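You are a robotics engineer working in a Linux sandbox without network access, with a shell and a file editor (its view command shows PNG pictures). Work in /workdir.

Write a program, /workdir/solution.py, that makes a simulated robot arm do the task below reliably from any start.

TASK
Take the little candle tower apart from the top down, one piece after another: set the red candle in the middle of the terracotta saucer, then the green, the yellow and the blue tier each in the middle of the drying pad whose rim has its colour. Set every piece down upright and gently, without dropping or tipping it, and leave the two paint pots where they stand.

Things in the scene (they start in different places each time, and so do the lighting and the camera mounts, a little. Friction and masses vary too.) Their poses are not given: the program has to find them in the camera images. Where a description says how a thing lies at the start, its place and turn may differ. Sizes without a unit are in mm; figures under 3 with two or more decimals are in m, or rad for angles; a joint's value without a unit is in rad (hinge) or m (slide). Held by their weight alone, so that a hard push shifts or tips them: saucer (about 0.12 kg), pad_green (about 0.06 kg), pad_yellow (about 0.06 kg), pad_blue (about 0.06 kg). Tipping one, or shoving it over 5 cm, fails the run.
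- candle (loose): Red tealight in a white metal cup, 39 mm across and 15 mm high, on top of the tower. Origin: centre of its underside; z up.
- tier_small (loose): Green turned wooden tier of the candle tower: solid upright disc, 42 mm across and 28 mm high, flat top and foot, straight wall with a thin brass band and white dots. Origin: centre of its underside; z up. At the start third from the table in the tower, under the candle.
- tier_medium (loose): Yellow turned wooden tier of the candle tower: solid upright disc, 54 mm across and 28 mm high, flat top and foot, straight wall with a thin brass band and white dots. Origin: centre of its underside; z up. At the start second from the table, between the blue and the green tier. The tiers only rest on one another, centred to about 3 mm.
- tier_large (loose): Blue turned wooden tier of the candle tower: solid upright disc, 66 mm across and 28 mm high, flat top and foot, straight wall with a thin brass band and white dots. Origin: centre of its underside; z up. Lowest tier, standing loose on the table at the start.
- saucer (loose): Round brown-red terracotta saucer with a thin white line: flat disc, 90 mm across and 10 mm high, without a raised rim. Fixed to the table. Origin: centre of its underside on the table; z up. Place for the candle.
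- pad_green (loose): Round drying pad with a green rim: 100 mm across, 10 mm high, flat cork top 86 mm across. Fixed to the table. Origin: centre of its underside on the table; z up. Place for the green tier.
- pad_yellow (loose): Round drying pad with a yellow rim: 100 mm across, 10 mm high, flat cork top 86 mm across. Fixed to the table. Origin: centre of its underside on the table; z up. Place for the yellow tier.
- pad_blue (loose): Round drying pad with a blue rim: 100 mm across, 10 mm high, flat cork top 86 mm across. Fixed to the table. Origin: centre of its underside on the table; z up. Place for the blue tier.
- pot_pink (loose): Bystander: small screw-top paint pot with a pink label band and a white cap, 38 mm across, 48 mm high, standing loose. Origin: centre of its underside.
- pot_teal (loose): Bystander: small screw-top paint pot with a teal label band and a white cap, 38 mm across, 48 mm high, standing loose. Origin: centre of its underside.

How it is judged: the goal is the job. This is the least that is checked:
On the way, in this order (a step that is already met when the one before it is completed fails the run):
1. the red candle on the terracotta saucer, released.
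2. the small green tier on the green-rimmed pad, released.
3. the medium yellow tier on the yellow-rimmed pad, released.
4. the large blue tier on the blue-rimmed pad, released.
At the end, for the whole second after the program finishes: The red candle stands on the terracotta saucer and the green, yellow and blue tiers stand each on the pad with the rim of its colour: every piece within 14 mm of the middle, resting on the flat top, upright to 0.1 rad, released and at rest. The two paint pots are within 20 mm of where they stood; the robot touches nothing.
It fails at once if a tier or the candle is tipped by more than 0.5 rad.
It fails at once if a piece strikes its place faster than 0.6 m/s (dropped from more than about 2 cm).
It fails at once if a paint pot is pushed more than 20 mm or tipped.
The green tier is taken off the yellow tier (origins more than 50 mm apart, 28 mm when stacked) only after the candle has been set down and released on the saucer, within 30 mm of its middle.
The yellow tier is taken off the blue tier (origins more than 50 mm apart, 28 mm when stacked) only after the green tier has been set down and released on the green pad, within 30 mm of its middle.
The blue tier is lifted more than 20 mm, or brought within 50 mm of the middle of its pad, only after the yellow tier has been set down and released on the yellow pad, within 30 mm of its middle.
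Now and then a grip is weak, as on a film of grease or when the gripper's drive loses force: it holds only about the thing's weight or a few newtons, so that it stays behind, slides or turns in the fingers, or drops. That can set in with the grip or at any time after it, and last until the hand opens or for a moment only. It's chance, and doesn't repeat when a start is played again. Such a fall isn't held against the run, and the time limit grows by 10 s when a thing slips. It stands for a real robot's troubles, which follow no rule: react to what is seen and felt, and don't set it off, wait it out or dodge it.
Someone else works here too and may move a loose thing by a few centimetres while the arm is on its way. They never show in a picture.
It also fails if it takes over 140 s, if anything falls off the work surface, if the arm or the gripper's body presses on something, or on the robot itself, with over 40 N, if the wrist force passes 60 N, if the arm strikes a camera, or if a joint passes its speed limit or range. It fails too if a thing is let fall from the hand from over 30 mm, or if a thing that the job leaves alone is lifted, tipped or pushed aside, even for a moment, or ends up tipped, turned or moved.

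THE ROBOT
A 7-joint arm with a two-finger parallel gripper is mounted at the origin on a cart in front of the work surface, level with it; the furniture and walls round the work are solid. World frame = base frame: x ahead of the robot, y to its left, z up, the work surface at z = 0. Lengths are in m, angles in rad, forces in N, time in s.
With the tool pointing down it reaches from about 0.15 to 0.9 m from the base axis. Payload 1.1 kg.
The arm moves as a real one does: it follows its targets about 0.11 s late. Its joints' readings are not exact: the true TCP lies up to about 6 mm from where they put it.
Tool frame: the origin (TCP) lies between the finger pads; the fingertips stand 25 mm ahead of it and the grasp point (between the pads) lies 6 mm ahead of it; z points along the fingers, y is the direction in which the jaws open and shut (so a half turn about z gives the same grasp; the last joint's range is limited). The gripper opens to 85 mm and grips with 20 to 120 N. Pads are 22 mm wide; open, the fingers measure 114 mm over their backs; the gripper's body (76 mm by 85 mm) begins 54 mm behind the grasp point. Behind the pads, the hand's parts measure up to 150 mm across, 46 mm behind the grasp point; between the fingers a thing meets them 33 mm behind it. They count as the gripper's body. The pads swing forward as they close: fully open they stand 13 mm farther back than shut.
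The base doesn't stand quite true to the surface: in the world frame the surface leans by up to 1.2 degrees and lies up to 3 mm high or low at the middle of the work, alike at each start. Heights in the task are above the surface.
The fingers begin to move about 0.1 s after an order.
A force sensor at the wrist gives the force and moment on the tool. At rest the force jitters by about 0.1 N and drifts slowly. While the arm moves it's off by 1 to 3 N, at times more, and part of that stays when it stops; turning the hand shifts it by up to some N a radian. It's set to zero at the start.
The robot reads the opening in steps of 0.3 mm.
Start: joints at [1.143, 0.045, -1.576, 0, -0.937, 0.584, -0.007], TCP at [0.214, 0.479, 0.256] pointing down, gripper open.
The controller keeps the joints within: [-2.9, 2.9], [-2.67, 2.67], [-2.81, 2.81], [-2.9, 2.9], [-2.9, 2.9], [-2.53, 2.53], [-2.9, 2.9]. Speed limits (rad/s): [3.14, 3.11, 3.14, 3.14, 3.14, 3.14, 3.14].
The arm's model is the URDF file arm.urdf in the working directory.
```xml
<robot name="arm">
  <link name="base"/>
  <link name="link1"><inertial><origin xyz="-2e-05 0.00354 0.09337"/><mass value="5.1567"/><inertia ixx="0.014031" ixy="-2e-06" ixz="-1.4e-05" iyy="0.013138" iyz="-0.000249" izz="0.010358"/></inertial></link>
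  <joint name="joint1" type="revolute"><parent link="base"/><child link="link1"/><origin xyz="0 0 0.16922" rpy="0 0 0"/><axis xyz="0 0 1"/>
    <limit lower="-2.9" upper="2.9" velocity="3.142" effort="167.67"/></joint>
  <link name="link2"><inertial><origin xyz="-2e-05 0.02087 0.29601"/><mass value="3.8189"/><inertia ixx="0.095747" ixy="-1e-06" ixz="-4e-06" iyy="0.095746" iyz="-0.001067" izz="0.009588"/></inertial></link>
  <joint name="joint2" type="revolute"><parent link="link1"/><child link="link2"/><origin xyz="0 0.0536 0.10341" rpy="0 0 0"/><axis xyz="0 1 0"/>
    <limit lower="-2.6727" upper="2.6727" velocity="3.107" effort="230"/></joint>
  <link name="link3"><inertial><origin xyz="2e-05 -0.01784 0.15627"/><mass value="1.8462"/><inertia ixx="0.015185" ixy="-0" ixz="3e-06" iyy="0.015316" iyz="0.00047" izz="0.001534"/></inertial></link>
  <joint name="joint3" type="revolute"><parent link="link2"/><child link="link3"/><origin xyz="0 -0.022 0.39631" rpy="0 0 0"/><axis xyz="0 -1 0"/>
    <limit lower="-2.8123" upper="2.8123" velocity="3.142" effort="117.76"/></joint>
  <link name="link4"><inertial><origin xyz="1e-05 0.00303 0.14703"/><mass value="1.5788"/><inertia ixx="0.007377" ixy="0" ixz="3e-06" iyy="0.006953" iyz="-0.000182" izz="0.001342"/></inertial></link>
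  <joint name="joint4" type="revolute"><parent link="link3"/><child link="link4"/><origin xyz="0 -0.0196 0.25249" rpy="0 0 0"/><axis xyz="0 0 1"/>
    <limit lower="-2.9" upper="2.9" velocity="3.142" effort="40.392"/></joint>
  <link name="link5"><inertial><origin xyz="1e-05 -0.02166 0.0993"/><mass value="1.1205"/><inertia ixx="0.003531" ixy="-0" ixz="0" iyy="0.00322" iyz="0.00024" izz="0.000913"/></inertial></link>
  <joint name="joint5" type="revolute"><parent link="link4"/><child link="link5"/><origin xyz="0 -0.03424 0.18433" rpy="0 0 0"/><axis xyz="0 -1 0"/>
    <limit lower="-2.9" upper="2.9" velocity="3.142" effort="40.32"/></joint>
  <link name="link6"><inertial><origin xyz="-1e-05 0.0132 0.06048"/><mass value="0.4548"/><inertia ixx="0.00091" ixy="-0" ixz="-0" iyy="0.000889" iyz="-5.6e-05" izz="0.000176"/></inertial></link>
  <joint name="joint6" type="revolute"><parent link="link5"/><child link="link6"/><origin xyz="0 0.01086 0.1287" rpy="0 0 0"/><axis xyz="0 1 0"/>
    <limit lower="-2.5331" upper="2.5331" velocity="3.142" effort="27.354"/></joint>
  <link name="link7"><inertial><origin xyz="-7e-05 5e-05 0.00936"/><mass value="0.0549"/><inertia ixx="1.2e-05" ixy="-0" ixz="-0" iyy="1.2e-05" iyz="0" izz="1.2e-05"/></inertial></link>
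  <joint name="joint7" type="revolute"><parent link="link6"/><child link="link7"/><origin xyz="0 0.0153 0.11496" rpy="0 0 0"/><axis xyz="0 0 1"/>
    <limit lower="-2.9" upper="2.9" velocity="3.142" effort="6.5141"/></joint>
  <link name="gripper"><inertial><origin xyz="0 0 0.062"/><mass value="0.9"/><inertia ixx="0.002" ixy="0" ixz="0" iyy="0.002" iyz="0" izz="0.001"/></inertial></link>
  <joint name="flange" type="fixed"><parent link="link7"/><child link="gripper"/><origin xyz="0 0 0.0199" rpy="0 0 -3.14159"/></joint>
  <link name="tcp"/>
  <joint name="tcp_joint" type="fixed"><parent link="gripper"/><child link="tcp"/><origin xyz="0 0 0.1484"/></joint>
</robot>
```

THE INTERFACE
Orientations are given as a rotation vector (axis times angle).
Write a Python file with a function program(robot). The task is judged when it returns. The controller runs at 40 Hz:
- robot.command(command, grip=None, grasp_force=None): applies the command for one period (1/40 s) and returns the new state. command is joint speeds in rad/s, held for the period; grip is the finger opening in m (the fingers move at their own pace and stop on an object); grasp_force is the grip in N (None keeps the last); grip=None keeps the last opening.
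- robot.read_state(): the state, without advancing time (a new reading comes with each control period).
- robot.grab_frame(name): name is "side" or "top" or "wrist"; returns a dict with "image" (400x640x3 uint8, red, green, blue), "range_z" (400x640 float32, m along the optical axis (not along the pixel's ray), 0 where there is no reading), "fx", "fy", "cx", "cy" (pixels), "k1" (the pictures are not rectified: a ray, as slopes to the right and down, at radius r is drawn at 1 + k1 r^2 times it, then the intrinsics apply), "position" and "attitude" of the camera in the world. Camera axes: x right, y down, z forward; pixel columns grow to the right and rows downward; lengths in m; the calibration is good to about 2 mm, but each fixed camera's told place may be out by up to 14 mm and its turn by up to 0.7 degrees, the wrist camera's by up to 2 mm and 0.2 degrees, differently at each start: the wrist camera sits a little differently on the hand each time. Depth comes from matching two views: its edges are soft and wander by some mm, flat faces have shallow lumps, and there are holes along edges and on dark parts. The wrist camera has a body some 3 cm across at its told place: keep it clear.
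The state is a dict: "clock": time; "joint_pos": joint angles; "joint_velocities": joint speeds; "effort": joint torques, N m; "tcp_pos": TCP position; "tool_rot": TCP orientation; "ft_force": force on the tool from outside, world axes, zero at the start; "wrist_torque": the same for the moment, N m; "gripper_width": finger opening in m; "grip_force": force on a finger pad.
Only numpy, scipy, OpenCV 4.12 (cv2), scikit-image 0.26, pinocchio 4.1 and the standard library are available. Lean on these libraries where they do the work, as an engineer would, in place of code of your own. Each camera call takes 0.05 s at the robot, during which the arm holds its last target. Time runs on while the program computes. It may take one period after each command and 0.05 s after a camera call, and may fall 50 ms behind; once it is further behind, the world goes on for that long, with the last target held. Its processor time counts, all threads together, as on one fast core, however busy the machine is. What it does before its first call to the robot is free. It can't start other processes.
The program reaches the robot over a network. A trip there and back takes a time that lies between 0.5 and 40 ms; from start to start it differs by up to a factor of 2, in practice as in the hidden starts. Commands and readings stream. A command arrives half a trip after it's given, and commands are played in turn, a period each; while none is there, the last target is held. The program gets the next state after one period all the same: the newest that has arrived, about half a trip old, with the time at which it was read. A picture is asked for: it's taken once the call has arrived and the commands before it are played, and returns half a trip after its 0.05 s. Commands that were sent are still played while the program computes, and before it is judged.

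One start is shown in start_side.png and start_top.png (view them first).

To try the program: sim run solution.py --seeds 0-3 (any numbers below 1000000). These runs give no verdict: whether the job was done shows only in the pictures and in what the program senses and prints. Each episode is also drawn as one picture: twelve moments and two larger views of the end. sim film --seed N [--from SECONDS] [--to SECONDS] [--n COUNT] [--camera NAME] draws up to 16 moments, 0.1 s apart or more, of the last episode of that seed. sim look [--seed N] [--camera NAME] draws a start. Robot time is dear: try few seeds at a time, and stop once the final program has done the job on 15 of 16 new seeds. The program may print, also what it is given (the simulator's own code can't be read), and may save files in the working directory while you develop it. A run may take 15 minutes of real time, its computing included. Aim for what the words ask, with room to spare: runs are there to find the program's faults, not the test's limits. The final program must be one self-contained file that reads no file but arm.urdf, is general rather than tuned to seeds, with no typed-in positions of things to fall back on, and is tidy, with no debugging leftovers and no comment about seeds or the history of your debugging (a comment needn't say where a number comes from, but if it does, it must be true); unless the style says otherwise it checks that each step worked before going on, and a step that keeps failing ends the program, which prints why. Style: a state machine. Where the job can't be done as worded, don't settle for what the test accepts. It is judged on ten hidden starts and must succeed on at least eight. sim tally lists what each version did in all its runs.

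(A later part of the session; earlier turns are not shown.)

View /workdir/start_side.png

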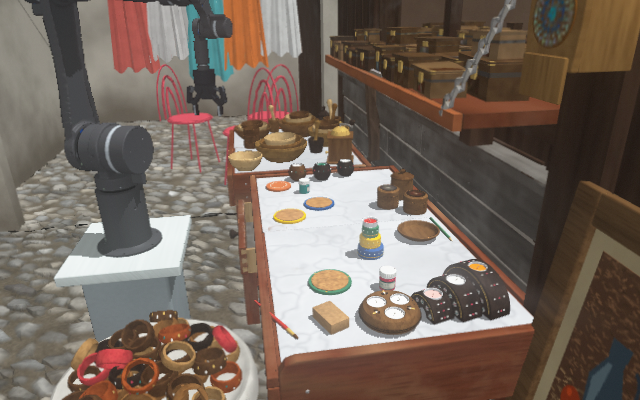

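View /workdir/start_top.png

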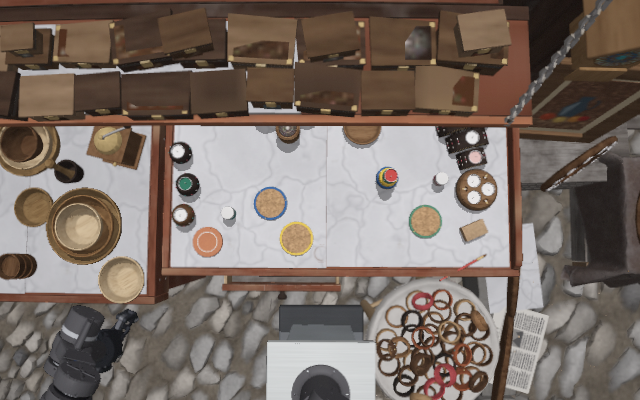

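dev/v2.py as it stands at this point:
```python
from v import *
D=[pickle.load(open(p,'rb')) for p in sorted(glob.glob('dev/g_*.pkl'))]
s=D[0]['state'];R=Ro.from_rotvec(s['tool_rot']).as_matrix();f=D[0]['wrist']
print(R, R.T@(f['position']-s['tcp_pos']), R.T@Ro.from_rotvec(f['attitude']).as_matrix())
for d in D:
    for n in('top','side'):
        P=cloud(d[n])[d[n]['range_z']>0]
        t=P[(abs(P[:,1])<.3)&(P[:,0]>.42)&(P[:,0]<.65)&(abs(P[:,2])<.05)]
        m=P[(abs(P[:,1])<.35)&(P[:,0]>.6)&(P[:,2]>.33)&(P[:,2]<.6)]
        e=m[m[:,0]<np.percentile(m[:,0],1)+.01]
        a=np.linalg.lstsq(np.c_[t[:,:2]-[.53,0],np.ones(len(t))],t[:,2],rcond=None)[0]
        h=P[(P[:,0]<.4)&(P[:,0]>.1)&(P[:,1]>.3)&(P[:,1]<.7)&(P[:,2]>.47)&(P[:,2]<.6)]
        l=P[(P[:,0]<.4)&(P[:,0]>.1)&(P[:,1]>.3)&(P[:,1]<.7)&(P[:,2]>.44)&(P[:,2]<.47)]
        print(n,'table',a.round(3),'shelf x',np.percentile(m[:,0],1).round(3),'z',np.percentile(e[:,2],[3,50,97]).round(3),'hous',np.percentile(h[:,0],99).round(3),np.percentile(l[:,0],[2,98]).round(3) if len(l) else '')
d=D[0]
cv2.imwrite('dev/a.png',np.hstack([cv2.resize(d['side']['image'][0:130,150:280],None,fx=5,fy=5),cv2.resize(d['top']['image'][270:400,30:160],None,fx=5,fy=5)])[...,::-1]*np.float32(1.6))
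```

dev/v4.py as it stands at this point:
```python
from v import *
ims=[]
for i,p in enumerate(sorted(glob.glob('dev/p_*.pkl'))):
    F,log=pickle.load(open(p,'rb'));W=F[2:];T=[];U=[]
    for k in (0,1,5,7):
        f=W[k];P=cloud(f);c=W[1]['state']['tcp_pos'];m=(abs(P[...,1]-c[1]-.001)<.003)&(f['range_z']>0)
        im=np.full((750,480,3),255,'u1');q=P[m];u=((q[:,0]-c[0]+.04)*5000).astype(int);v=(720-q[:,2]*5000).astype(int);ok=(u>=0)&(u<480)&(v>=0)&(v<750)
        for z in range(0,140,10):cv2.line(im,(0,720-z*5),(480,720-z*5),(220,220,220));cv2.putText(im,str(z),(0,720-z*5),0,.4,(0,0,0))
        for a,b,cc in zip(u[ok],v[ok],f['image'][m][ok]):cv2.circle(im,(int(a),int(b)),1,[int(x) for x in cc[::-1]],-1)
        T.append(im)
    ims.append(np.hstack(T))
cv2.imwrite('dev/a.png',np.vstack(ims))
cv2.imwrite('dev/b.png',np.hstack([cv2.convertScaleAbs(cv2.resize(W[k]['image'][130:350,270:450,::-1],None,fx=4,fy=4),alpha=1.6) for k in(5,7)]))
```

```bash
cd /workdir; cat > solution.py <<'E'
"""Take the candle tower apart from the top down and set each piece on its place.

The top camera finds things roughly; the wrist camera measures them just before
each grasp and set-down, and checks the result. `Job` is the state machine.
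Units are m, rad, N and s; hues are in degrees.
"""
from collections import Counter
from dataclasses import dataclass
from enum import Enum, auto
from functools import lru_cache
from itertools import product

import cv2
import numpy as np
import pinocchio as pin
from scipy.spatial.transform import Rotation, Slerp

cv2.setNumThreads(1)


# ---------------------------------------------------------------- the things

@dataclass(frozen=True)
class Place:
    name: str
    hue: float
    hue_tolerance: float
    inner: float        # the colour fills the ring between these two radii
    outer: float
    is_rim: bool        # whether another colour lies inside the ring


@dataclass(frozen=True)
class Piece:
    name: str
    hue: float
    hue_tolerance: float
    radius: float
    height: float
    face_height: float  # of the coloured top face; the wax lies low in its cup
    tip_gap: float      # the fingertips grip this far above the underside
    place: Place


PIECES = (
    Piece("red candle", 0, 9, 0.0195, 0.015, 0.009, 0.003,
          Place("saucer", 17, 9, 0.032, 0.045, False)),
    Piece("green tier", 148, 25, 0.021, 0.028, 0.028, 0.005,
          Place("green pad", 140, 45, 0.043, 0.050, True)),
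    Piece("yellow tier", 51, 12, 0.027, 0.028, 0.028, 0.005,
          Place("yellow pad", 52, 12, 0.043, 0.050, True)),
    Piece("blue tier", 216, 25, 0.033, 0.028, 0.028, 0.005,
          Place("blue pad", 216, 30, 0.043, 0.050, True)),
)
PLACE_HEIGHT = 0.010
POT_HEIGHT = 0.048
WORK_CENTRE = np.array([0.52, 0.0])     # the region searched with the top camera
WORK_HALF_SIZE = np.array([0.22, 0.42])

# ----------------------------------------------------------------- the robot

PERIOD = 1 / 40
MAX_OPENING = 0.085
GRIP_FORCE = 35.0
JOINT_SPEED = 2.0
WRIST_BEND = 0.584          # joint 6 is held here, which uses up the spare freedom
WRIST_HEIGHT = 0.283        # from the TCP back to joint 6
MOTOR_LENGTH = 0.100        # joint 6's housing sticks out to the arm's right
MOTOR_RADIUS = 0.045
SHELF_GAP = 0.015

FAST, CARRY_SPEED, SLOW, TOUCH_SPEED = 0.40, 0.22, 0.08, 0.012
TURN_SPEED = 1.2
BUMP_FORCE = 12.0
TOUCH_FORCE = 2.5
TRAVEL_GAP = 0.018          # over the tallest thing on the way
HOVER = 0.015               # the last look is taken this far short of the goal
CENTRED = 0.006             # a piece further than this from the middle is set again
MAX_SETBACKS = 7            # per piece

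UP = np.array([0.0, 0.0, 1.0])


def fingertip_reach(opening):
    """How far the fingertips stand ahead of the TCP: the pads swing on 57.5 mm links."""
    return 0.025 - 0.0575 + np.sqrt(0.0575 ** 2 - (opening / 2 - 0.0055) ** 2)


def turn_between(a, b):
    """The least rotation that takes direction a to direction b."""
    return Rotation.align_vectors([b], [a])[0]


def angle_between(a, b):
    return float(np.arccos(np.clip(a @ b, -1.0, 1.0)))


def hand_rotation(yaw, axis=UP):
    """The tool pointing down along `axis`; at yaw 0 the jaws open along world y."""
    return turn_between(UP, axis) * Rotation.from_euler("xz", [np.pi, yaw])


class Setback(Exception):
    """A step didn't work; `resume` is the state that deals with it."""

    def __init__(self, why, resume):
        super().__init__(why)
        self.resume = resume


class Bump(Exception):
    """The hand met something while it moved."""


class Dropped(Exception):
    """The piece has left the fingers."""


class Arm:
    """Straight-line tool motion that watches the wrist force and the grip."""

    def __init__(self, robot):
        self.model = pin.buildModelFromUrdf("arm.urdf")
        self.data = self.model.createData()
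        self.tcp = self.model.getFrameId("tcp")
        self.robot = robot
        self.state = robot.read_state()
        self.joints = np.array(self.state["joint_pos"])
        self.position, self.rotation = self.measured_pose()
        self.shelf_x = np.inf
        self.held_width = None

    def measured_pose(self):
        return np.array(self.state["tcp_pos"]), Rotation.from_rotvec(self.state["tool_rot"])

    @property
    def yaw(self):
        x, y, _ = self.rotation.apply([1.0, 0.0, 0.0])
        return np.arctan2(y, x)

    @property
    def force(self):
        return np.array(self.state["ft_force"])

    @property
    def width(self):
        return self.state["gripper_width"]

    @property
    def grip_is_firm(self):
        return self.state["grip_force"] > GRIP_FORCE / 2

    def _lean_from_shelf(self, position, rotation):
        """Tilt the tool just enough to keep the wrist's motor off the shelf."""
        wrist = position - WRIST_HEIGHT * rotation[:, 2]
        bearing = np.arctan2(wrist[1], wrist[0])
        sideways = max(MOTOR_LENGTH * np.sin(bearing), -MOTOR_RADIUS * np.sin(bearing))
        front = wrist[0] + sideways + MOTOR_RADIUS * np.cos(bearing)
        lean = max(0.0, front + SHELF_GAP - self.shelf_x) / WRIST_HEIGHT
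        return pin.exp3(np.array([0.0, -lean, 0.0])) @ rotation

    def _step(self, position, rotation, **grip):
        """Command a tool pose for one period."""
        wanted = self._lean_from_shelf(position, rotation.as_matrix())
        q = self.joints.copy()
        for _ in range(2):
            jacobian = pin.computeFrameJacobian(
                self.model, self.data, q, self.tcp, pin.LOCAL_WORLD_ALIGNED)
            pose = pin.updateFramePlacement(self.model, self.data, self.tcp)
            error = np.r_[position - pose.translation,
                          pin.log3(wanted @ pose.rotation.T), WRIST_BEND - q[5]]
            q += np.linalg.solve(np.vstack([jacobian, np.eye(7)[5]]), error)
        speeds = (q - self.joints) / PERIOD
        speeds /= max(1.0, np.abs(speeds).max() / JOINT_SPEED)
        self.joints += speeds * PERIOD
        self.position, self.rotation = np.array(position), rotation
        self.state = self.robot.command(speeds, **grip)
        if self.held_width is not None and self.width < self.held_width - 0.008:
            self.held_width = None
            raise Dropped

    def hold(self, seconds, **grip):
        for _ in range(round(seconds / PERIOD)):
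            self._step(self.position, self.rotation, **grip)

    def move(self, position, rotation=None, speed=FAST, settle=0.3, guarded=True):
        """Move in a straight line with smooth ramps; back off and raise Bump on contact."""
        rotation = self.rotation if rotation is None else rotation
        start, travel = self.position, position - self.position
        turn = (rotation * self.rotation.inv()).magnitude()
        cruise = max(np.linalg.norm(travel) / speed, turn / TURN_SPEED, PERIOD)
        ramp = np.hanning(round((0.25 + speed) / PERIOD))
        rate = np.convolve(np.ones(int(np.ceil(cruise / PERIOD))), ramp)
        shares = np.minimum(np.cumsum(rate) / rate.sum(), 1.0)
        shares = np.r_[shares, np.ones(round(settle / PERIOD))]
        turns = Slerp([0, 1], Rotation.concatenate([self.rotation, rotation]))(shares)
        rest = self.force
        for i, share in enumerate(shares):
            self._step(start + share * travel, turns[i])
            if guarded and np.linalg.norm(self.force - rest) > BUMP_FORCE:
                for j in range(i - 1, max(i - 14, -1), -2):
                    self._step(start + shares[j] * travel, turns[j])
                raise Bump

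    def rise_to(self, z, speed=FAST, **options):
        if z > self.position[2] + 0.001:
            self.move(np.r_[self.position[:2], z], speed=speed, **options)

    def touch_down(self, limit):
        """Creep down until the load is borne; False if nothing is met within `limit`."""
        rest, lowest = self.force[2], self.position[2] - limit
        while self.position[2] > lowest:
            self._step(self.position - TOUCH_SPEED * PERIOD * UP, self.rotation)
            if self.force[2] - rest > TOUCH_FORCE:
                self._step(self.position + 0.06 * TOUCH_SPEED * UP, self.rotation)
                self.hold(0.2)
                if self.force[2] - rest > TOUCH_FORCE / 2:
                    return True
        return False

    def set_opening(self, opening, wait=True):
        """Move the fingers and, if asked, wait until they have stopped."""
        self.held_width = None
        self.hold(PERIOD, grip=opening, grasp_force=GRIP_FORCE)
        if wait:
            self.hold(0.25)
            for _ in range(20):
                before = self.width
                self.hold(0.1)
                if abs(self.width - before) < 0.0005:
                    break


# ---------------------------------------------------------------- perception

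@dataclass
class Disc:
    """A piece's pose: the middle of its underside and its axis."""
    origin: np.ndarray
    axis: np.ndarray


@lru_cache
def pixel_rays(shape, fx, fy, cx, cy, k1):
    """Each pixel's ray in camera axes, scaled to z = 1."""
    rows, columns = np.indices(shape, dtype=np.float32)
    drawn = np.dstack([(columns - cx) / fx, (rows - cy) / fy])
    slopes = drawn
    for _ in range(4):
        slopes = drawn / (1 + k1 * (slopes ** 2).sum(axis=2, keepdims=True))
    return np.dstack([slopes, np.ones(shape)]).astype(np.float32)


def fit_plane(points):
    """A point on the least-squares plane and its upward normal."""
    middle = points.mean(axis=0, dtype=float)
    normal = np.linalg.eigh(np.cov(points.T))[1][:, 0]
    return middle, normal * np.sign(normal[2])


def dominant_plane(points, tolerance):
    """The plane, less steep than 45 degrees, that holds most points (RANSAC), or None."""
    if len(points) < 100:
        return None
    rng = np.random.default_rng(0)
    points = points[::1 + len(points) // 2000].astype(float)
    a, b, c = points[rng.integers(len(points), size=(3, 120))]
    normals = np.cross(b - a, c - a)
    normals /= np.linalg.norm(normals, axis=1, keepdims=True) + 1e-12
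    near = np.abs(points @ normals.T - (a * normals).sum(axis=1)) < tolerance
    near[:, np.abs(normals[:, 2]) < 0.7] = False
    inliers = near[:, near.sum(axis=0).argmax()]
    if inliers.sum() < 50:
        return None
    for _ in range(2):
        middle, normal = fit_plane(points[inliers])
        inliers = np.abs((points - middle) @ normal) < tolerance
    return middle, normal


def ring(inner, outer, extent, cell):
    """A ring-shaped template on a square grid reaching `extent` from its middle."""
    n = int(np.ceil(extent / cell))
    radius = cell * np.hypot(*np.mgrid[-n:n + 1, -n:n + 1])
    return ((radius >= inner) & (radius <= outer)).astype(np.float32)


class View:
    """One camera frame as a coloured point cloud, with the table's plane."""

    def __init__(self, frame):
        self.lens = tuple(float(frame[key]) for key in ("fx", "fy", "cx", "cy", "k1"))
        self.eye = np.array(frame["position"])
        self.attitude = Rotation.from_rotvec(frame["attitude"]).as_matrix()
        self.depth = cv2.medianBlur(frame["range_z"], 5)
        self.rays = cv2.transform(pixel_rays(self.depth.shape, *self.lens), self.attitude)
        self.points = self.rays * self.depth[..., None] + self.eye.astype(np.float32)
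        self.hue, self.saturation, value = cv2.split(
            cv2.cvtColor(frame["image"].astype(np.float32) / 255, cv2.COLOR_RGB2HSV))
        self.coloured = (self.saturation > 0.2) & (self.saturation * value > 0.035)
        self.table_point, self.up = self._find_table()
        self.height = self.points @ self.up.astype(np.float32) - self.table_point @ self.up

    def _find_table(self):
        points, pale = self.points[::4, ::4], self.saturation[::4, ::4] < 0.15
        on_table = (np.abs(points[..., :2] - WORK_CENTRE) < WORK_HALF_SIZE).all(axis=2)
        points = points[pale & on_table & (np.abs(points[..., 2]) < 0.04)]
        tolerance = 0.001 + 0.004 * self.eye[2]
        return dominant_plane(points, tolerance) or (np.zeros(3), UP)

    def table_z(self, xy):
        return self.table_point[2] - (xy - self.table_point[:2]) @ self.up[:2] / self.up[2]

    def colour_of(self, thing):
        off = np.abs((self.hue - thing.hue + 180) % 360 - 180)
        return self.coloured & (off < thing.hue_tolerance)

    def _pixels(self, points):
        fx, fy, cx, cy, k1 = self.lens
        local = (points - self.eye) @ self.attitude
        slopes = local[..., :2] / local[..., 2:]
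        slopes *= 1 + k1 * (slopes ** 2).sum(axis=-1, keepdims=True)
        return (slopes * (fx, fy) + (cx, cy)).astype(np.float32)

    def _match(self, colour, visible, wanted, unwanted, near, reach, height, cell):
        """Slide a template over a plan view of the level `height` above the table.

        Returns the best point within `reach` of `near`, the colour's contrast between
        the wanted and unwanted parts there, and the visible share of the wanted part.
        """
        border = len(wanted) // 2
        nx, ny = np.ceil(np.broadcast_to(reach, 2) / cell).astype(int) + border
        xy = near[:2] + cell * np.dstack(np.mgrid[-nx:nx + 1, -ny:ny + 1])
        grid = np.dstack([xy, self.table_z(xy) + height])
        pixels = self._pixels(grid)
        colour, visible = (cv2.remap(mask.astype(np.float32), pixels, None, cv2.INTER_LINEAR)
                           for mask in (colour & visible, visible))
        hits, seen, strays, seen_around = (
            cv2.matchTemplate(plan, template, cv2.TM_CCORR) / template.sum()
            for template in (wanted, unwanted) for plan in (colour, visible))
        score = hits - 0.3 * seen - strays
        i, j = np.unravel_index(score.argmax(), score.shape)
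        contrast = hits[i, j] / (seen[i, j] + 1e-3) - strays[i, j] / (seen_around[i, j] + 1e-3)
        return grid[i + border, j + border], contrast, seen[i, j]

    def find_place(self, place, near, reach, cell=0.001):
        """The middle of a pad's or the saucer's top, which may be partly hidden, or None."""
        extent = place.outer + 0.008
        unwanted = ring(place.outer + 0.001, extent, extent, cell)
        if place.is_rim:
            unwanted += ring(place.inner - 0.007, place.inner - 0.001, extent, cell)
        point, contrast, seen = self._match(
            self.colour_of(place) & (self.height > -0.015), self.height < 0.024,
            ring(place.inner, place.outer, extent, cell), unwanted,
            near, reach, 0.7 * PLACE_HEIGHT, cell)
        if contrast < 0.45 or seen < 0.25:
            return None
        return point + 0.3 * PLACE_HEIGHT * UP

    def spot_piece(self, piece, near, reach, height, cell=0.002):
        """Roughly where a piece's face is, for the distant camera, or None."""
        extent = piece.radius + 0.012
        point, contrast, _ = self._match(
            self.colour_of(piece) & (self.height > -0.015), self.height < 0.15,
            ring(0, piece.radius - 0.002, extent, cell),
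            ring(piece.radius + 0.003, extent, extent, cell), near, reach, height, cell)
        return point if contrast > 0.45 else None

    def with_depth(self, point):
        """Move a point along its ray to the depth that the camera reads there."""
        column, row = np.round(self._pixels(point)).astype(int)
        return self.points[row, column].astype(float) if self.depth[row, column] else point

    def measure_piece(self, piece, near, reach):
        """A piece's pose from its round top face, for the wrist camera, or None."""
        mask = self.colour_of(piece) & (self.depth > 0) & (self.height > piece.face_height / 2)
        mask[mask] = np.linalg.norm(self.points[mask][:, :2] - near[:2], axis=1) < reach
        plane = dominant_plane(self.points[mask], 0.001)
        if plane is None:
            return None
        middle, axis = plane
        mask[mask] = np.abs((self.points[mask] - middle) @ axis) < 0.002
        mask = cv2.morphologyEx(mask.astype(np.uint8), cv2.MORPH_OPEN, np.ones((3, 3)))
        outlines, _ = cv2.findContours(mask, cv2.RETR_EXTERNAL, cv2.CHAIN_APPROX_NONE)
        if not outlines:
            return None
        columns, rows = max(outlines, key=cv2.contourArea)[:, 0].T
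        rays = self.rays[rows, columns]

        # A recessed face is cut off by the near rim; halfway up, its outline is centred.
        recess = (piece.height - piece.face_height) / 2
        middle = middle + recess * axis
        outline = self.eye + rays * ((middle - self.eye) @ axis / (rays @ axis))[:, None]
        basis = turn_between(UP, axis).as_matrix()[:, :2]
        outline_mm = (1000 * (outline - middle) @ basis).astype(np.float32)
        centre_mm, radius_mm = cv2.minEnclosingCircle(outline_mm)
        filled = cv2.contourArea(outline_mm) / (np.pi * radius_mm ** 2)
        if not -0.005 < radius_mm / 1000 - piece.radius < 0.002 or filled < 0.6:
            return None
        centre = middle + basis @ centre_mm / 1000
        return Disc(centre - (recess + piece.face_height) * axis, axis)

    def solid_points(self):
        """The points that lie on a surface, without those smeared across depth edges."""
        spread = cv2.morphologyEx(self.depth, cv2.MORPH_GRADIENT, np.ones((3, 3)))
        return self.points[::2, ::2][((spread < 0.004) & (self.depth > 0))[::2, ::2]]

    def shelf_edge(self):
        """The least x of whatever overhangs the far side of the table."""
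        x, y, z = self.points[self.depth > 0].T
        overhang = x[(x > WORK_CENTRE[0]) & (np.abs(y) < 0.35) & (z > 0.3) & (z < 0.7)]
        return np.percentile(overhang, 1) if len(overhang) > 200 else np.inf


class HeightMap:
    """The latest height seen at each spot of the table, to keep the hand clear of things."""

    CELL = 0.003
    CORNER = WORK_CENTRE - WORK_HALF_SIZE - 0.1

    def __init__(self):
        shape = np.round(2 * (WORK_CENTRE - self.CORNER) / self.CELL).astype(int)
        self.xy = self.CORNER + self.CELL * (np.dstack(np.indices(shape)) + 0.5)
        self.z = np.full(shape, -np.inf)

    def add(self, points):
        cells = np.floor((points[:, :2] - self.CORNER) / self.CELL).astype(int)
        inside = ((cells >= 0) & (cells < self.z.shape)).all(axis=1)
        cells = tuple(cells[inside].T)
        self.z[cells] = -np.inf
        np.maximum.at(self.z, cells, points[inside, 2].astype(float))

    def _within(self, point, radius):
        return np.linalg.norm(self.xy - point[:2], axis=2) < radius

    def erase(self, point, radius):
        self.z[self._within(point, radius)] = -np.inf

    def plan_hand(self, piece, disc, yaw, openings, gaps):
        """Choose how the hand stands round a piece at `disc`.

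        Returns the yaw, opening and fingertip gap that leave most room while staying
        near `yaw` and the first opening and gap, or None if the hand fits no way.
        """
        nearby = self._within(disc.origin, 0.13) & np.isfinite(self.z)
        points = np.c_[self.xy[nearby], self.z[nearby]] - disc.origin
        x, y, z = turn_between(disc.axis, UP).apply(points).reshape(-1, 3).T
        others = (z > 0.001) & (np.hypot(x, y) > piece.radius + 0.005)
        x, y, z = x[others], y[others], z[others]

        best, best_score = None, -np.inf
        for candidate in np.r_[yaw, np.linspace(-1.6, 1.6, 17)]:
            cos, sin = np.cos(candidate), np.sin(candidate)
            across, along = np.abs(cos * x + sin * y), np.abs(cos * y - sin * x)
            for opening, gap in product(openings, gaps):
                room = 0.020
                # Fingers, knuckles and body: height above the tips and half sizes.
                for level, half_x, half_y in ((-0.001, 0.013, opening / 2 + 0.015),
                                              (0.035, 0.020, 0.075), (0.068, 0.043, 0.075)):
                    outside = np.maximum(across - half_x, along - half_y)
                    room = outside[z > gap + level].min(initial=room)
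                score = (room - 0.004 * abs(candidate - yaw)
                         - (openings[0] - opening) - 2 * (gap - gaps[0]))
                if room > 0.001 and score > best_score:
                    best, best_score = (candidate, opening, gap), score
        return best


# --------------------------------------------------------- the state machine

class State(Enum):
    SURVEY = auto()     # from the parking pose, find the places and the piece
    LOCATE = auto()     # measure the piece from above and plan the grasp
    GRASP = auto()      # lower the fingers round it and close them
    LIFT = auto()       # lift a little and check that it came along
    CARRY = auto()      # take it over its place and measure the place
    SET_DOWN = auto()   # lower it until it is borne, and let go
    VERIFY = auto()     # check that it stands in the middle
    PUT_BACK = auto()   # set a badly held piece down where it was taken
    RECOVER = auto()    # open and raise the empty hand
    INSPECT = auto()    # from the parking pose, check the whole result
    DONE = auto()


class Job:
    """Each state is a method that returns the next state or raises a Setback."""

    def __init__(self, robot):
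        self.robot = robot
        self.arm = Arm(robot)
        self.parking = self.arm.position, self.arm.rotation
        self.heights = HeightMap()
        self.todo = list(PIECES)
        self.setbacks = Counter()
        self.rechecked = set()
        self.places = {}        # the middle of each place's top
        self.table_z = 0.0      # the table's height and normal where it was last seen
        self.up = UP
        self.tower = None       # where the tower stands
        self.expected = None    # where the current piece is thought to be
        self.source = None      # its measured pose before the grasp
        self.grasp_plan = None
        self.in_hand = None     # its pose in the tool frame

    @property
    def piece(self):
        return self.todo[0]

    def run(self):
        state = State.SURVEY
        while state is not State.DONE:
            try:
                state = self._attempt(state)
            except Setback as setback:
                self._say(f"{state.name} failed: {setback}")
                self.setbacks[self.piece] += 1
                if self.setbacks[self.piece] >= MAX_SETBACKS:
                    print(f"Giving up on the {self.piece.name}: {setback}.")
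                    return
                state = setback.resume
        print("Done: every piece stands on its place.")

    def _attempt(self, state):
        try:
            return getattr(self, state.name.lower())()
        except Dropped:
            self.expected = self.arm.measured_pose()[0]
            raise Setback("it slipped out of the fingers", State.RECOVER) from None
        except Bump:
            resume = State.RECOVER if self.arm.held_width is None else State.PUT_BACK
            raise Setback("the hand bumped into something", resume) from None

    # ---- helpers

    def _say(self, text):
        print(f"{self.arm.state['clock']:6.1f} s  {self.piece.name}: {text}")

    def _clear_z(self, with_piece):
        """The height that clears the pots and what is left of the tower."""
        stack = sum(p.height for p in self.todo[0 if with_piece else 1:])
        return self.table_z + max(stack, POT_HEIGHT) + TRAVEL_GAP

    def _raise_empty_hand(self, **options):
        self.arm.rise_to(self._clear_z(True) + fingertip_reach(0), speed=0.2, **options)

    def _park(self):
        self._raise_empty_hand(settle=0)
        self.arm.move(*self.parking, settle=0.1)

    def _look(self):
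        """Take a wrist picture and add what isn't hand or load to the height map."""
        view = View(self.robot.grab_frame("wrist"))
        self.table_z, self.up = view.table_z(self.arm.position[:2]), view.up
        position, rotation = self.arm.measured_pose()
        points = view.solid_points()
        x, y, z = ((points - position) @ rotation.as_matrix()).T
        own_length = 0.030 if self.arm.held_width is None else 0.055
        self.heights.add(points[(np.abs(x) > 0.05) | (np.abs(y) > 0.085) | (z > own_length)])
        return view

    def _measure_hold(self, view):
        """Update the piece's pose in the hand. Returns how far it slid and turned."""
        position, rotation = self.arm.measured_pose()
        disc = view.measure_piece(self.piece, position, self.piece.radius + 0.02)
        if disc is None or np.linalg.norm(disc.origin - position) > 0.06:
            return 0.0, 0.0
        before, inverse = self.in_hand, rotation.inv()
        self.in_hand = Disc(inverse.apply(disc.origin - position), inverse.apply(disc.axis))
        return (abs(self.in_hand.origin[2] - before.origin[2]),
                angle_between(self.in_hand.axis, before.axis))

    def _pose_for(self, origin, yaw):
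        """The tool pose that stands the held piece upright with its underside at `origin`."""
        rotation = hand_rotation(yaw, self.up)
        if angle_between(self.in_hand.axis, -UP) > 0.04:
            rotation = rotation * turn_between(self.in_hand.axis, -UP)
        return origin - rotation.apply(self.in_hand.origin), rotation

    def _carry_to(self, point, yaw):
        """Take the held piece over `point`, high enough to clear everything."""
        position, rotation = self._pose_for(np.r_[point[:2], self._clear_z(False)], yaw)
        self.arm.rise_to(position[2], speed=0.15, settle=0)
        self.arm.move(position, rotation, speed=CARRY_SPEED)

    def _release_opening(self):
        return min(MAX_OPENING, 2 * self.piece.radius + 0.016)

    def _land_and_release(self, origin, yaw):
        """Lower the piece by feel onto the surface at `origin`; open only once it is borne."""
        self.arm.move(*self._pose_for(origin + 0.005 * UP, yaw), speed=0.04, settle=0.15)
        if not self.arm.touch_down(0.016):
            raise Setback("nothing was felt under it", State.CARRY)
        self.arm.set_opening(self._release_opening())
        self.expected = origin

    # ---- states

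    def survey(self):
        if self.places:
            self._park()
        top = View(self.robot.grab_frame("top"))
        if not self.places:
            side = View(self.robot.grab_frame("side"))
            edges = [x for x in (top.shelf_edge(), side.shelf_edge()) if np.isfinite(x)]
            self.arm.shelf_x = np.mean(edges) if edges else np.inf
        for piece in self.todo:
            found = top.find_place(piece.place, WORK_CENTRE, WORK_HALF_SIZE, cell=0.002)
            if found is not None:
                self.places[piece.place] = found
            elif piece.place not in self.places:
                raise Setback(f"the {piece.place.name} is not in sight", State.SURVEY)
        found = top.spot_piece(self.piece, WORK_CENTRE, WORK_HALF_SIZE, POT_HEIGHT)
        if found is None:
            raise Setback("it is not in sight", State.SURVEY)
        self.expected = top.with_depth(found)
        self.heights = HeightMap()
        return State.LOCATE

    def locate(self):
        arm, piece = self.arm, self.piece
        self._raise_empty_hand(settle=0)
        arm.set_opening(MAX_OPENING, wait=False)
        lookout_z = max(0.15, self._clear_z(True) + 0.06)
        arm.move(np.r_[self.expected[:2] - (0.03, 0.0), lookout_z], hand_rotation(0.0))
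        self.heights.erase(self.expected, 0.05)
        disc = self._look().measure_piece(piece, self.expected, 0.16)
        if disc is None:
            raise Setback("its top face is not where it was expected", State.SURVEY)
        if angle_between(disc.axis, self.up) < 0.06:
            disc.axis = self.up
        self.source, self.expected = disc, disc.origin
        if self.tower is None or disc.origin[2] > self.table_z + 0.02:
            self.tower = disc.origin

        openings = np.minimum(MAX_OPENING, 2 * piece.radius + np.array([0.026, 0.012]))
        gaps = np.arange(piece.tip_gap, piece.height - 0.007, 0.004)
        self.grasp_plan = self.heights.plan_hand(piece, disc, 0.0, openings, gaps)
        if self.grasp_plan is None:
            raise Setback("there is no room for the fingers round it", State.SURVEY)
        return State.GRASP

    def grasp(self):
        arm, piece, axis = self.arm, self.piece, self.source.axis
        yaw, opening, gap = self.grasp_plan
        rotation = hand_rotation(yaw, axis)
        reach = fingertip_reach(2 * piece.radius)
        hover = self.source.origin + (piece.height + HOVER + reach) * axis
        arm.set_opening(opening, wait=False)
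        arm.move(np.r_[hover[:2], max(hover[2], self._clear_z(True) + reach)], rotation,
                 speed=0.2, settle=0)
        arm.move(hover, speed=0.15)

        origin = self.source.origin
        for speed in (SLOW, None):
            disc = self._look().measure_piece(piece, origin, piece.radius + 0.02)
            if disc is None or np.linalg.norm(disc.origin - origin) > 0.005:
                raise Setback("it has moved", State.LOCATE)
            origin = disc.origin
            if speed:
                arm.move(origin + (gap + reach) * axis, speed=0.05)
        self.source = Disc(origin, axis)

        arm.set_opening(0.0)
        if abs(arm.width - 2 * piece.radius) > 0.006:
            raise Setback(f"the fingers closed to {1000 * arm.width:.0f} mm", State.RECOVER)
        if not arm.grip_is_firm:
            raise Setback("the grip is weak", State.RECOVER)
        arm.held_width = arm.width
        position, rotation = arm.measured_pose()
        self.in_hand = Disc(rotation.inv().apply(origin - position), rotation.inv().apply(axis))
        self.heights.erase(origin, piece.radius + 0.008)
        return State.LIFT

    def lift(self):
        self.arm.move(self.arm.position + HOVER * UP, speed=SLOW, settle=0.2)
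        slid, turned = self._measure_hold(self._look())
        if slid > 0.003 or turned > 0.15 or not self.arm.grip_is_firm:
            raise Setback("it is not held firmly", State.PUT_BACK)
        return State.CARRY

    def carry(self):
        place = self.piece.place
        # The load hides part of the table, so turn the camera round it if need be.
        for yaw in (0.0, 1.4, -1.4):
            self._carry_to(self.places[place], yaw)
            view = self._look()
            self._measure_hold(view)
            found = view.find_place(place, self.places[place], 0.08)
            if found is not None:
                self.places[place] = found
                return State.SET_DOWN
        raise Setback(f"the {place.name} is not where it was expected", State.PUT_BACK)

    def set_down(self):
        piece, place = self.piece, self.piece.place
        target = self.places[place]
        plan = self.heights.plan_hand(piece, Disc(target, self.up), self.arm.yaw,
                                      [self._release_opening()], [piece.tip_gap])
        if plan is None:
            raise Setback(f"there is no room for the hand at the {place.name}", State.PUT_BACK)
        yaw = plan[0]
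        self.arm.move(*self._pose_for(np.r_[target[:2], self._clear_z(False)], yaw),
                      speed=0.15, settle=0)
        self.arm.move(*self._pose_for(target + HOVER * UP, yaw), speed=SLOW)

        view = self._look()
        self._measure_hold(view)
        found = view.find_place(place, target, 0.03)
        if found is None or np.linalg.norm(found - target) > 0.008:
            raise Setback(f"the {place.name} has moved", State.CARRY)
        self.places[place] = found
        self._land_and_release(found, yaw)
        return State.VERIFY

    def verify(self):
        piece, target = self.piece, self.places[self.piece.place]
        self._raise_empty_hand()
        if np.linalg.norm(self.arm.position[:2] - target[:2]) > 0.03:
            self.arm.move(np.r_[target[:2], 0.15], hand_rotation(0.0))
        view = self._look()
        disc = view.measure_piece(piece, target, 0.10)
        middle = view.find_place(piece.place, target, 0.06)
        if disc is None or middle is None:
            raise Setback(f"it is not seen on the {piece.place.name}", State.SURVEY)
        self.places[piece.place], self.expected = middle, disc.origin
        off = np.linalg.norm((disc.origin - middle)[:2])
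        tilt = angle_between(disc.axis, self.up)
        result = f"{1000 * off:.1f} mm from the middle, tilted {tilt:.2f} rad"
        if off > CENTRED or tilt > 0.08 or abs(disc.origin[2] - middle[2]) > 0.005:
            raise Setback(f"it stands {result}", State.LOCATE)
        self._say(f"on the {piece.place.name}, {result}")
        if len(self.todo) == 1:
            return State.INSPECT
        self.todo.pop(0)
        self.expected = self.tower
        return State.LOCATE

    def put_back(self):
        yaw = self.grasp_plan[0]
        if np.linalg.norm((self.arm.position - self.source.origin)[:2]) > 0.015:
            self._carry_to(self.source.origin, yaw)
        self._measure_hold(self._look())
        self._land_and_release(self.source.origin, yaw)
        return State.SURVEY

    def recover(self):
        self.arm.set_opening(self._release_opening())
        self._raise_empty_hand(settle=0, guarded=False)
        return State.LOCATE

    def inspect(self):
        self._park()
        top = View(self.robot.grab_frame("top"))
        for piece in PIECES:
            if piece in self.rechecked:
                continue
            middle = top.find_place(piece.place, self.places[piece.place], 0.08, cell=0.002)
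            face = top.spot_piece(piece, self.places[piece.place], 0.10,
                                  PLACE_HEIGHT + piece.height / 2)
            if middle is None or face is None or np.linalg.norm((face - middle)[:2]) > 0.009:
                self.rechecked.add(piece)
                self.todo = [piece]
                self._say("looks out of place from above; taking a closer look")
                return State.VERIFY
        return State.DONE


def program(robot):
    Job(robot).run()
E
cat > dev/t1.py <<'E'
import sys;sys.path.insert(0,'/workdir')
from solution import *
import pickle,glob,time
np.set_printoptions(precision=4,suppress=True)
log=[]
om=View._match
def m(s,*a):
    r=om(s,*a);log.append(round(float(r[1]),2));return r
View._match=m
def top(v):
    log.clear()
    r=[v.find_place(p.place,WORK_CENTRE,WORK_HALF_SIZE,.002) for p in PIECES]+[v.spot_piece(p,WORK_CENTRE,WORK_HALF_SIZE,.048) for p in PIECES]
    return r
D=[pickle.load(open(p,'rb')) for p in sorted(glob.glob('dev/g_*.pkl'))]
for d in D:
    t=time.process_time();v=View(d['top']);r=top(v);print(log,v.shelf_edge(),View(d['side']).shelf_edge(),round(time.process_time()-t,2))
f=dict(D[0]['top']);v=View(f);f['range_z']=(-f['position'][2]/v.rays[...,2]).astype('f4');T=[]
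for p in sorted(glob.glob('pics/look_[1-4][0-9]*')):
    f['image']=cv2.imread(p)[...,::-1].copy();v=View(f);r=top(v);print(p,log)
    im=f['image'][...,::-1].copy()
    for x,c in zip(r,[(0,0,255),(0,255,0),(0,255,255),(255,0,0),(0,0,0)]):
        if x is not None: cv2.circle(im,tuple(v._pixels(x).round().astype(int).tolist()),3,c,-1)
    T.append(im[105:285,155:535])
cv2.imwrite('dev/a.png',np.vstack([np.hstack(T[k:k+5]) for k in range(0,35,5)]))
for p in sorted(glob.glob('dev/p_*.pkl')):
    F,_=pickle.load(open(p,'rb'));v=View(F[0]);r=top(v);print(r[:4])
    for f in F[2:]:
        t=time.process_time();v=View(f);d=v.measure_piece(PIECES[0],f['state']['tcp_pos'],.16);t=time.process_time()-t;log.clear()
        print(d,round(t,3),[v.find_place(p.place,x,.08) for p,x in zip(PIECES,r)],log)
E
python dev/t1.py
```

View /workdir/dev/a.png

```text
[0.72, 0.6, 0.74, 0.72, 0.98, 0.74, 0.27, 0.18] 0.7028103 0.7047818 0.34
[0.9, 0.55, 0.83, 0.78, 0.99, 0.78, 0.4, 0.2] 0.7098963 0.6998824 0.27
[0.91, 0.63, 0.76, 0.73, 0.98, 0.78, 0.32, -0.0] 0.7121878 0.701979 0.27
[0.9, 0.58, 0.83, 0.74, 0.99, 0.8, 0.3, 0.18] 0.6938086 0.7080094 0.27
[0.92, 0.6, 0.83, 0.75, 0.99, 0.82, 0.36, 0.2] 0.7050472 0.6925461 0.26
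[0.9, 0.6, 0.84, 0.73, 0.97, 0.84, 0.3, 0.23] 0.69407624 0.6956966 0.26
pics/look_10.png [0.84, 0.61, 0.83, 0.73, 0.99, 0.79, 0.3, 0.26]
pics/look_11.png [0.89, 0.29, 0.75, 0.63, 0.99, 0.79, 0.26, 0.11]
pics/look_12.png [0.91, 0.61, 0.84, 0.72, 0.97, 0.76, 0.3, 0.16]
pics/look_13.png [0.89, 0.47, 0.8, 0.76, 0.97, 0.74, 0.28, 0.17]
pics/look_14.png [0.91, 0.05, 0.8, 0.72, 0.98, 0.8, 0.29, 0.18]
pics/look_15.png [0.9, 0.53, 0.81, 0.72, 0.96, 0.75, 0.3, 0.15]
pics/look_16.png [0.92, 0.59, 0.83, 0.73, 0.98, 0.79, 0.34, 0.19]
pics/look_17.png [0.92, 0.63, 0.82, 0.73, 0.98, 0.81, 0.33, 0.22]
pics/look_18.png [0.93, 0.55, 0.85, 0.69, 0.99, 0.8, 0.22, 0.14]
pics/look_19.png [0.69, 0.42, 0.76, 0.71, 0.97, 0.72, 0.29, 0.15]
pics/look_20.png [0.9, 0.56, 0.78, 0.72, 0.98, 0.8, 0.3, 0.16]
pics/look_21.png [0.9, 0.59, 0.77, 0.73, 0.99, 0.78, 0.33, 0.22]
pics/look_22.png [0.9, 0.63, 0.84, 0.74, 0.99, 0.81, 0.43, 0.21]
pics/look_23.png [0.91, 0.54, 0.74, 0.7, 0.99, 0.79, 0.39, 0.19]
pics/look_24.png [0.9, 0.53, 0.81, 0.74, 0.97, 0.76, 0.32, 0.21]
pics/look_25.png [0.91, 0.62, 0.83, 0.75, 0.98, 0.78, 0.28, 0.19]
pics/look_26.png [0.92, 0.64, 0.84, 0.74, 0.99, 0.83, 0.28, 0.18]
pics/look_27.png [0.91, 0.58, 0.83, 0.79, 0.99, 0.78, 0.29, 0.2]
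pics/look_28.png [0.92, 0.18, 0.85, 0.63, 0.99, 0.75, 0.17, 0.17]
pics/look_29.png [0.75, 0.44, 0.8, 0.61, 0.98, 0.78, 0.29, 0.14]
pics/look_30.png [0.93, 0.48, 0.83, 0.68, 0.99, 0.78, 0.35, 0.24]
pics/look_31.png [0.91, 0.66, 0.81, 0.69, 0.97, 0.82, 0.27, 0.19]
pics/look_32.png [0.92, 0.56, 0.79, 0.71, 0.99, 0.8, 0.27, 0.22]
pics/look_33.png [0.9, 0.58, 0.82, 0.75, 0.98, 0.81, 0.3, 0.21]
pics/look_34.png [0.89, 0.55, 0.82, 0.71, 0.98, 0.8, 0.31, 0.18]
pics/look_35.png [0.91, 0.53, 0.76, 0.7, 0.97, 0.78, 0.28, 0.17]
pics/look_36.png [0.9, 0.51, 0.77, 0.67, 0.99, 0.79, 0.22, 0.16]
pics/look_37.png [0.91, 0.63, 0.87, 0.74, 0.99, 0.79, 0.37, 0.16]
pics/look_38.png [0.92, 0.59, 0.75, 0.7, 0.99, 0.78, 0.34, 0.17]
pics/look_39.png [0.92, 0.63, 0.84, 0.68, 0.98, 0.8, 0.38, 0.23]
pics/look_40.png [0.9, 0.61, 0.84, 0.69, 0.99, 0.8, 0.32, 0.17]
pics/look_41.png [0.93, 0.59, 0.79, 0.69, 0.99, 0.83, 0.27, 0.19]
pics/look_42.png [0.91, 0.61, 0.75, 0.73, 0.99, 0.8, 0.3, 0.16]
pics/look_43.png [0.9, 0.56, 0.8, 0.77, 0.98, 0.76, 0.26, 0.19]
pics/look_44.png [0.92, 0.59, 0.75, 0.7, 0.99, 0.78, 0.34, 0.17]
[array([ 0.59  ,  0.124 , -0.0037]), array([ 0.476 ,  0.034 , -0.0015]), array([ 0.536 ,  0.252 , -0.0034]), array([ 0.56  , -0.216 , -0.0017])]
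Disc(origin=array([ 0.4486, -0.1971,  0.0848]), axis=array([0.0154, 0.0098, 0.9998])) 0.037 [None, array([0.489 , 0.028 , 0.0104]), None, None] [0.0, 0.86, 0.0, 0.97]
Disc(origin=array([ 0.4495, -0.1968,  0.0844]), axis=array([0.0089, 0.0049, 0.9999])) 0.019 [None, array([0.489 , 0.028 , 0.0101]), None, array([ 0.578 , -0.218 ,  0.0117])] [0.0, 0.86, 0.0, 0.88]
Disc(origin=array([ 0.4477, -0.1939,  0.0845]), axis=array([0.0127, 0.0072, 0.9999])) 0.023 [None, None, None, array([ 0.576, -0.216,  0.012])] [0.0, 0.0, 0.0, 0.82]
Disc(origin=array([ 0.4473, -0.199 ,  0.0845]), axis=array([0.0044, 0.0076, 1.    ])) 0.023 [None, None, None, array([ 0.575 , -0.219 ,  0.0118])] [0.0, 0.0, 0.0, 0.84]
Disc(origin=array([ 0.4498, -0.1967,  0.0844]), axis=array([0.0126, 0.0019, 0.9999])) 0.023 [None, array([0.489 , 0.028 , 0.0101]), None, array([ 0.578 , -0.218 ,  0.0117])] [0.0, 0.87, 0.0, 0.88]
Disc(origin=array([ 0.4502, -0.1965,  0.0842]), axis=array([0.0127, 0.012 , 0.9998])) 0.024 [None, array([0.49 , 0.028, 0.01 ]), None, array([ 0.578 , -0.218 ,  0.0116])] [0.0, 0.88, 0.0, 0.89]
Disc(origin=array([ 0.4493, -0.1988,  0.0843]), axis=array([0.0102, 0.0124, 0.9999])) 0.023 [None, array([0.49 , 0.027, 0.01 ]), None, array([ 0.578 , -0.218 ,  0.0116])] [0.0, 0.88, 0.0, 0.89]
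Disc(origin=array([ 0.4497, -0.1981,  0.1245]), axis=array([0.0103, 0.0126, 0.9999])) 0.024 [None, array([0.489 , 0.028 , 0.0101]), None, array([ 0.578 , -0.218 ,  0.0117])] [0.0, 0.86, 0.0, 0.88]
Disc(origin=array([ 0.4806, -0.2008,  0.1243]), axis=array([0.0106, 0.0143, 0.9998])) 0.023 [None, array([0.49  , 0.028 , 0.0101]), None, array([ 0.578 , -0.218 ,  0.0116])] [0.0, 0.85, 0.0, 0.85]
Disc(origin=array([ 0.4803, -0.0009,  0.1246]), axis=array([0.0104, 0.0139, 0.9998])) 0.024 [array([0.604 , 0.121 , 0.0095]), array([0.49 , 0.031, 0.011]), array([0.546 , 0.247 , 0.0089]), array([ 0.579 , -0.214 ,  0.0124])] [0.99, 0.77, 0.9, 0.87]
Disc(origin=array([0.4806, 0.1993, 0.1247]), axis=array([0.0094, 0.0112, 0.9999])) 0.024 [array([0.604, 0.125, 0.01 ]), array([0.49  , 0.033 , 0.0113]), array([0.545 , 0.25  , 0.0095]), None] [0.97, 0.79, 0.89, 0.0]
Disc(origin=array([ 0.4503, -0.1985,  0.0845]), axis=array([0.0064, 0.0055, 1.    ])) 0.019 [None, array([0.489 , 0.028 , 0.0101]), None, array([ 0.578 , -0.218 ,  0.0118])] [0.0, 0.86, 0.0, 0.88]
[array([ 0.434 , -0.244 ,  0.0061]), array([0.432 , 0.302 , 0.0057]), array([ 0.622 , -0.214 ,  0.0044]), array([ 0.46  , -0.046 ,  0.0057])]
Disc(origin=array([0.6331, 0.1286, 0.0825]), axis=array([0.011 , 0.0109, 0.9999])) 0.015 [None, None, None, array([ 0.454 , -0.055 ,  0.0123])] [0.0, 0.97, 0.0, 0.87]
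Disc(origin=array([0.6335, 0.1286, 0.0821]), axis=array([0.0084, 0.0179, 0.9998])) 0.024 [None, None, None, None] [0.0, 0.0, 0.0, 0.82]
Disc(origin=array([0.6312, 0.1297, 0.0821]), axis=array([-0.0016,  0.0091,  1.    ])) 0.024 [None, None, None, None] [0.0, 0.91, 0.0, 0.0]
Disc(origin=array([0.6325, 0.1264, 0.0821]), axis=array([0.0189, 0.0061, 0.9998])) 0.024 [None, None, None, None] [0.0, 0.93, 0.0, 0.0]
Disc(origin=array([0.6331, 0.1286, 0.0821]), axis=array([0.0047, 0.0158, 0.9999])) 0.024 [None, None, None, None] [0.0, 0.0, 0.0, 0.83]
Disc(origin=array([0.6336, 0.129 , 0.082 ]), axis=array([0.011 , 0.0095, 0.9999])) 0.019 [None, None, None, None] [0.0, -0.0, 0.0, 0.0]
Disc(origin=array([0.633 , 0.1286, 0.082 ]), axis=array([0.0063, 0.0091, 0.9999])) 0.023 [None, None, None, None] [0.0, 0.0, 0.0, 0.6]
Disc(origin=array([0.6329, 0.1287, 0.1246]), axis=array([0.0071, 0.0139, 0.9999])) 0.024 [None, None, None, None] [0.0, 0.88, 0.0, 0.0]
Disc(origin=array([ 0.4805, -0.1994,  0.1246]), axis=array([0.0083, 0.0089, 0.9999])) 0.024 [array([ 0.428 , -0.258 ,  0.0141]), None, array([ 0.614 , -0.228 ,  0.0129]), array([ 0.453, -0.06 ,  0.012])] [0.95, 0.0, 0.95, 0.82]
Disc(origin=array([ 0.4797, -0.    ,  0.1247]), axis=array([0.0051, 0.0098, 0.9999])) 0.024 [None, array([0.428 , 0.287 , 0.0099]), None, array([ 0.453 , -0.058 ,  0.0129])] [0.95, 0.86, 0.84, 0.87]
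Disc(origin=array([0.4801, 0.2006, 0.1246]), axis=array([0.0103, 0.0089, 0.9999])) 0.024 [None, array([0.424 , 0.292 , 0.0107]), None, None] [0.0, 0.77, 0.0, 0.86]
Disc(origin=array([0.6339, 0.1287, 0.0821]), axis=array([0.0073, 0.0167, 0.9998])) 0.023 [None, None, None, None] [0.0, 0.0, 0.0, 0.85]
```

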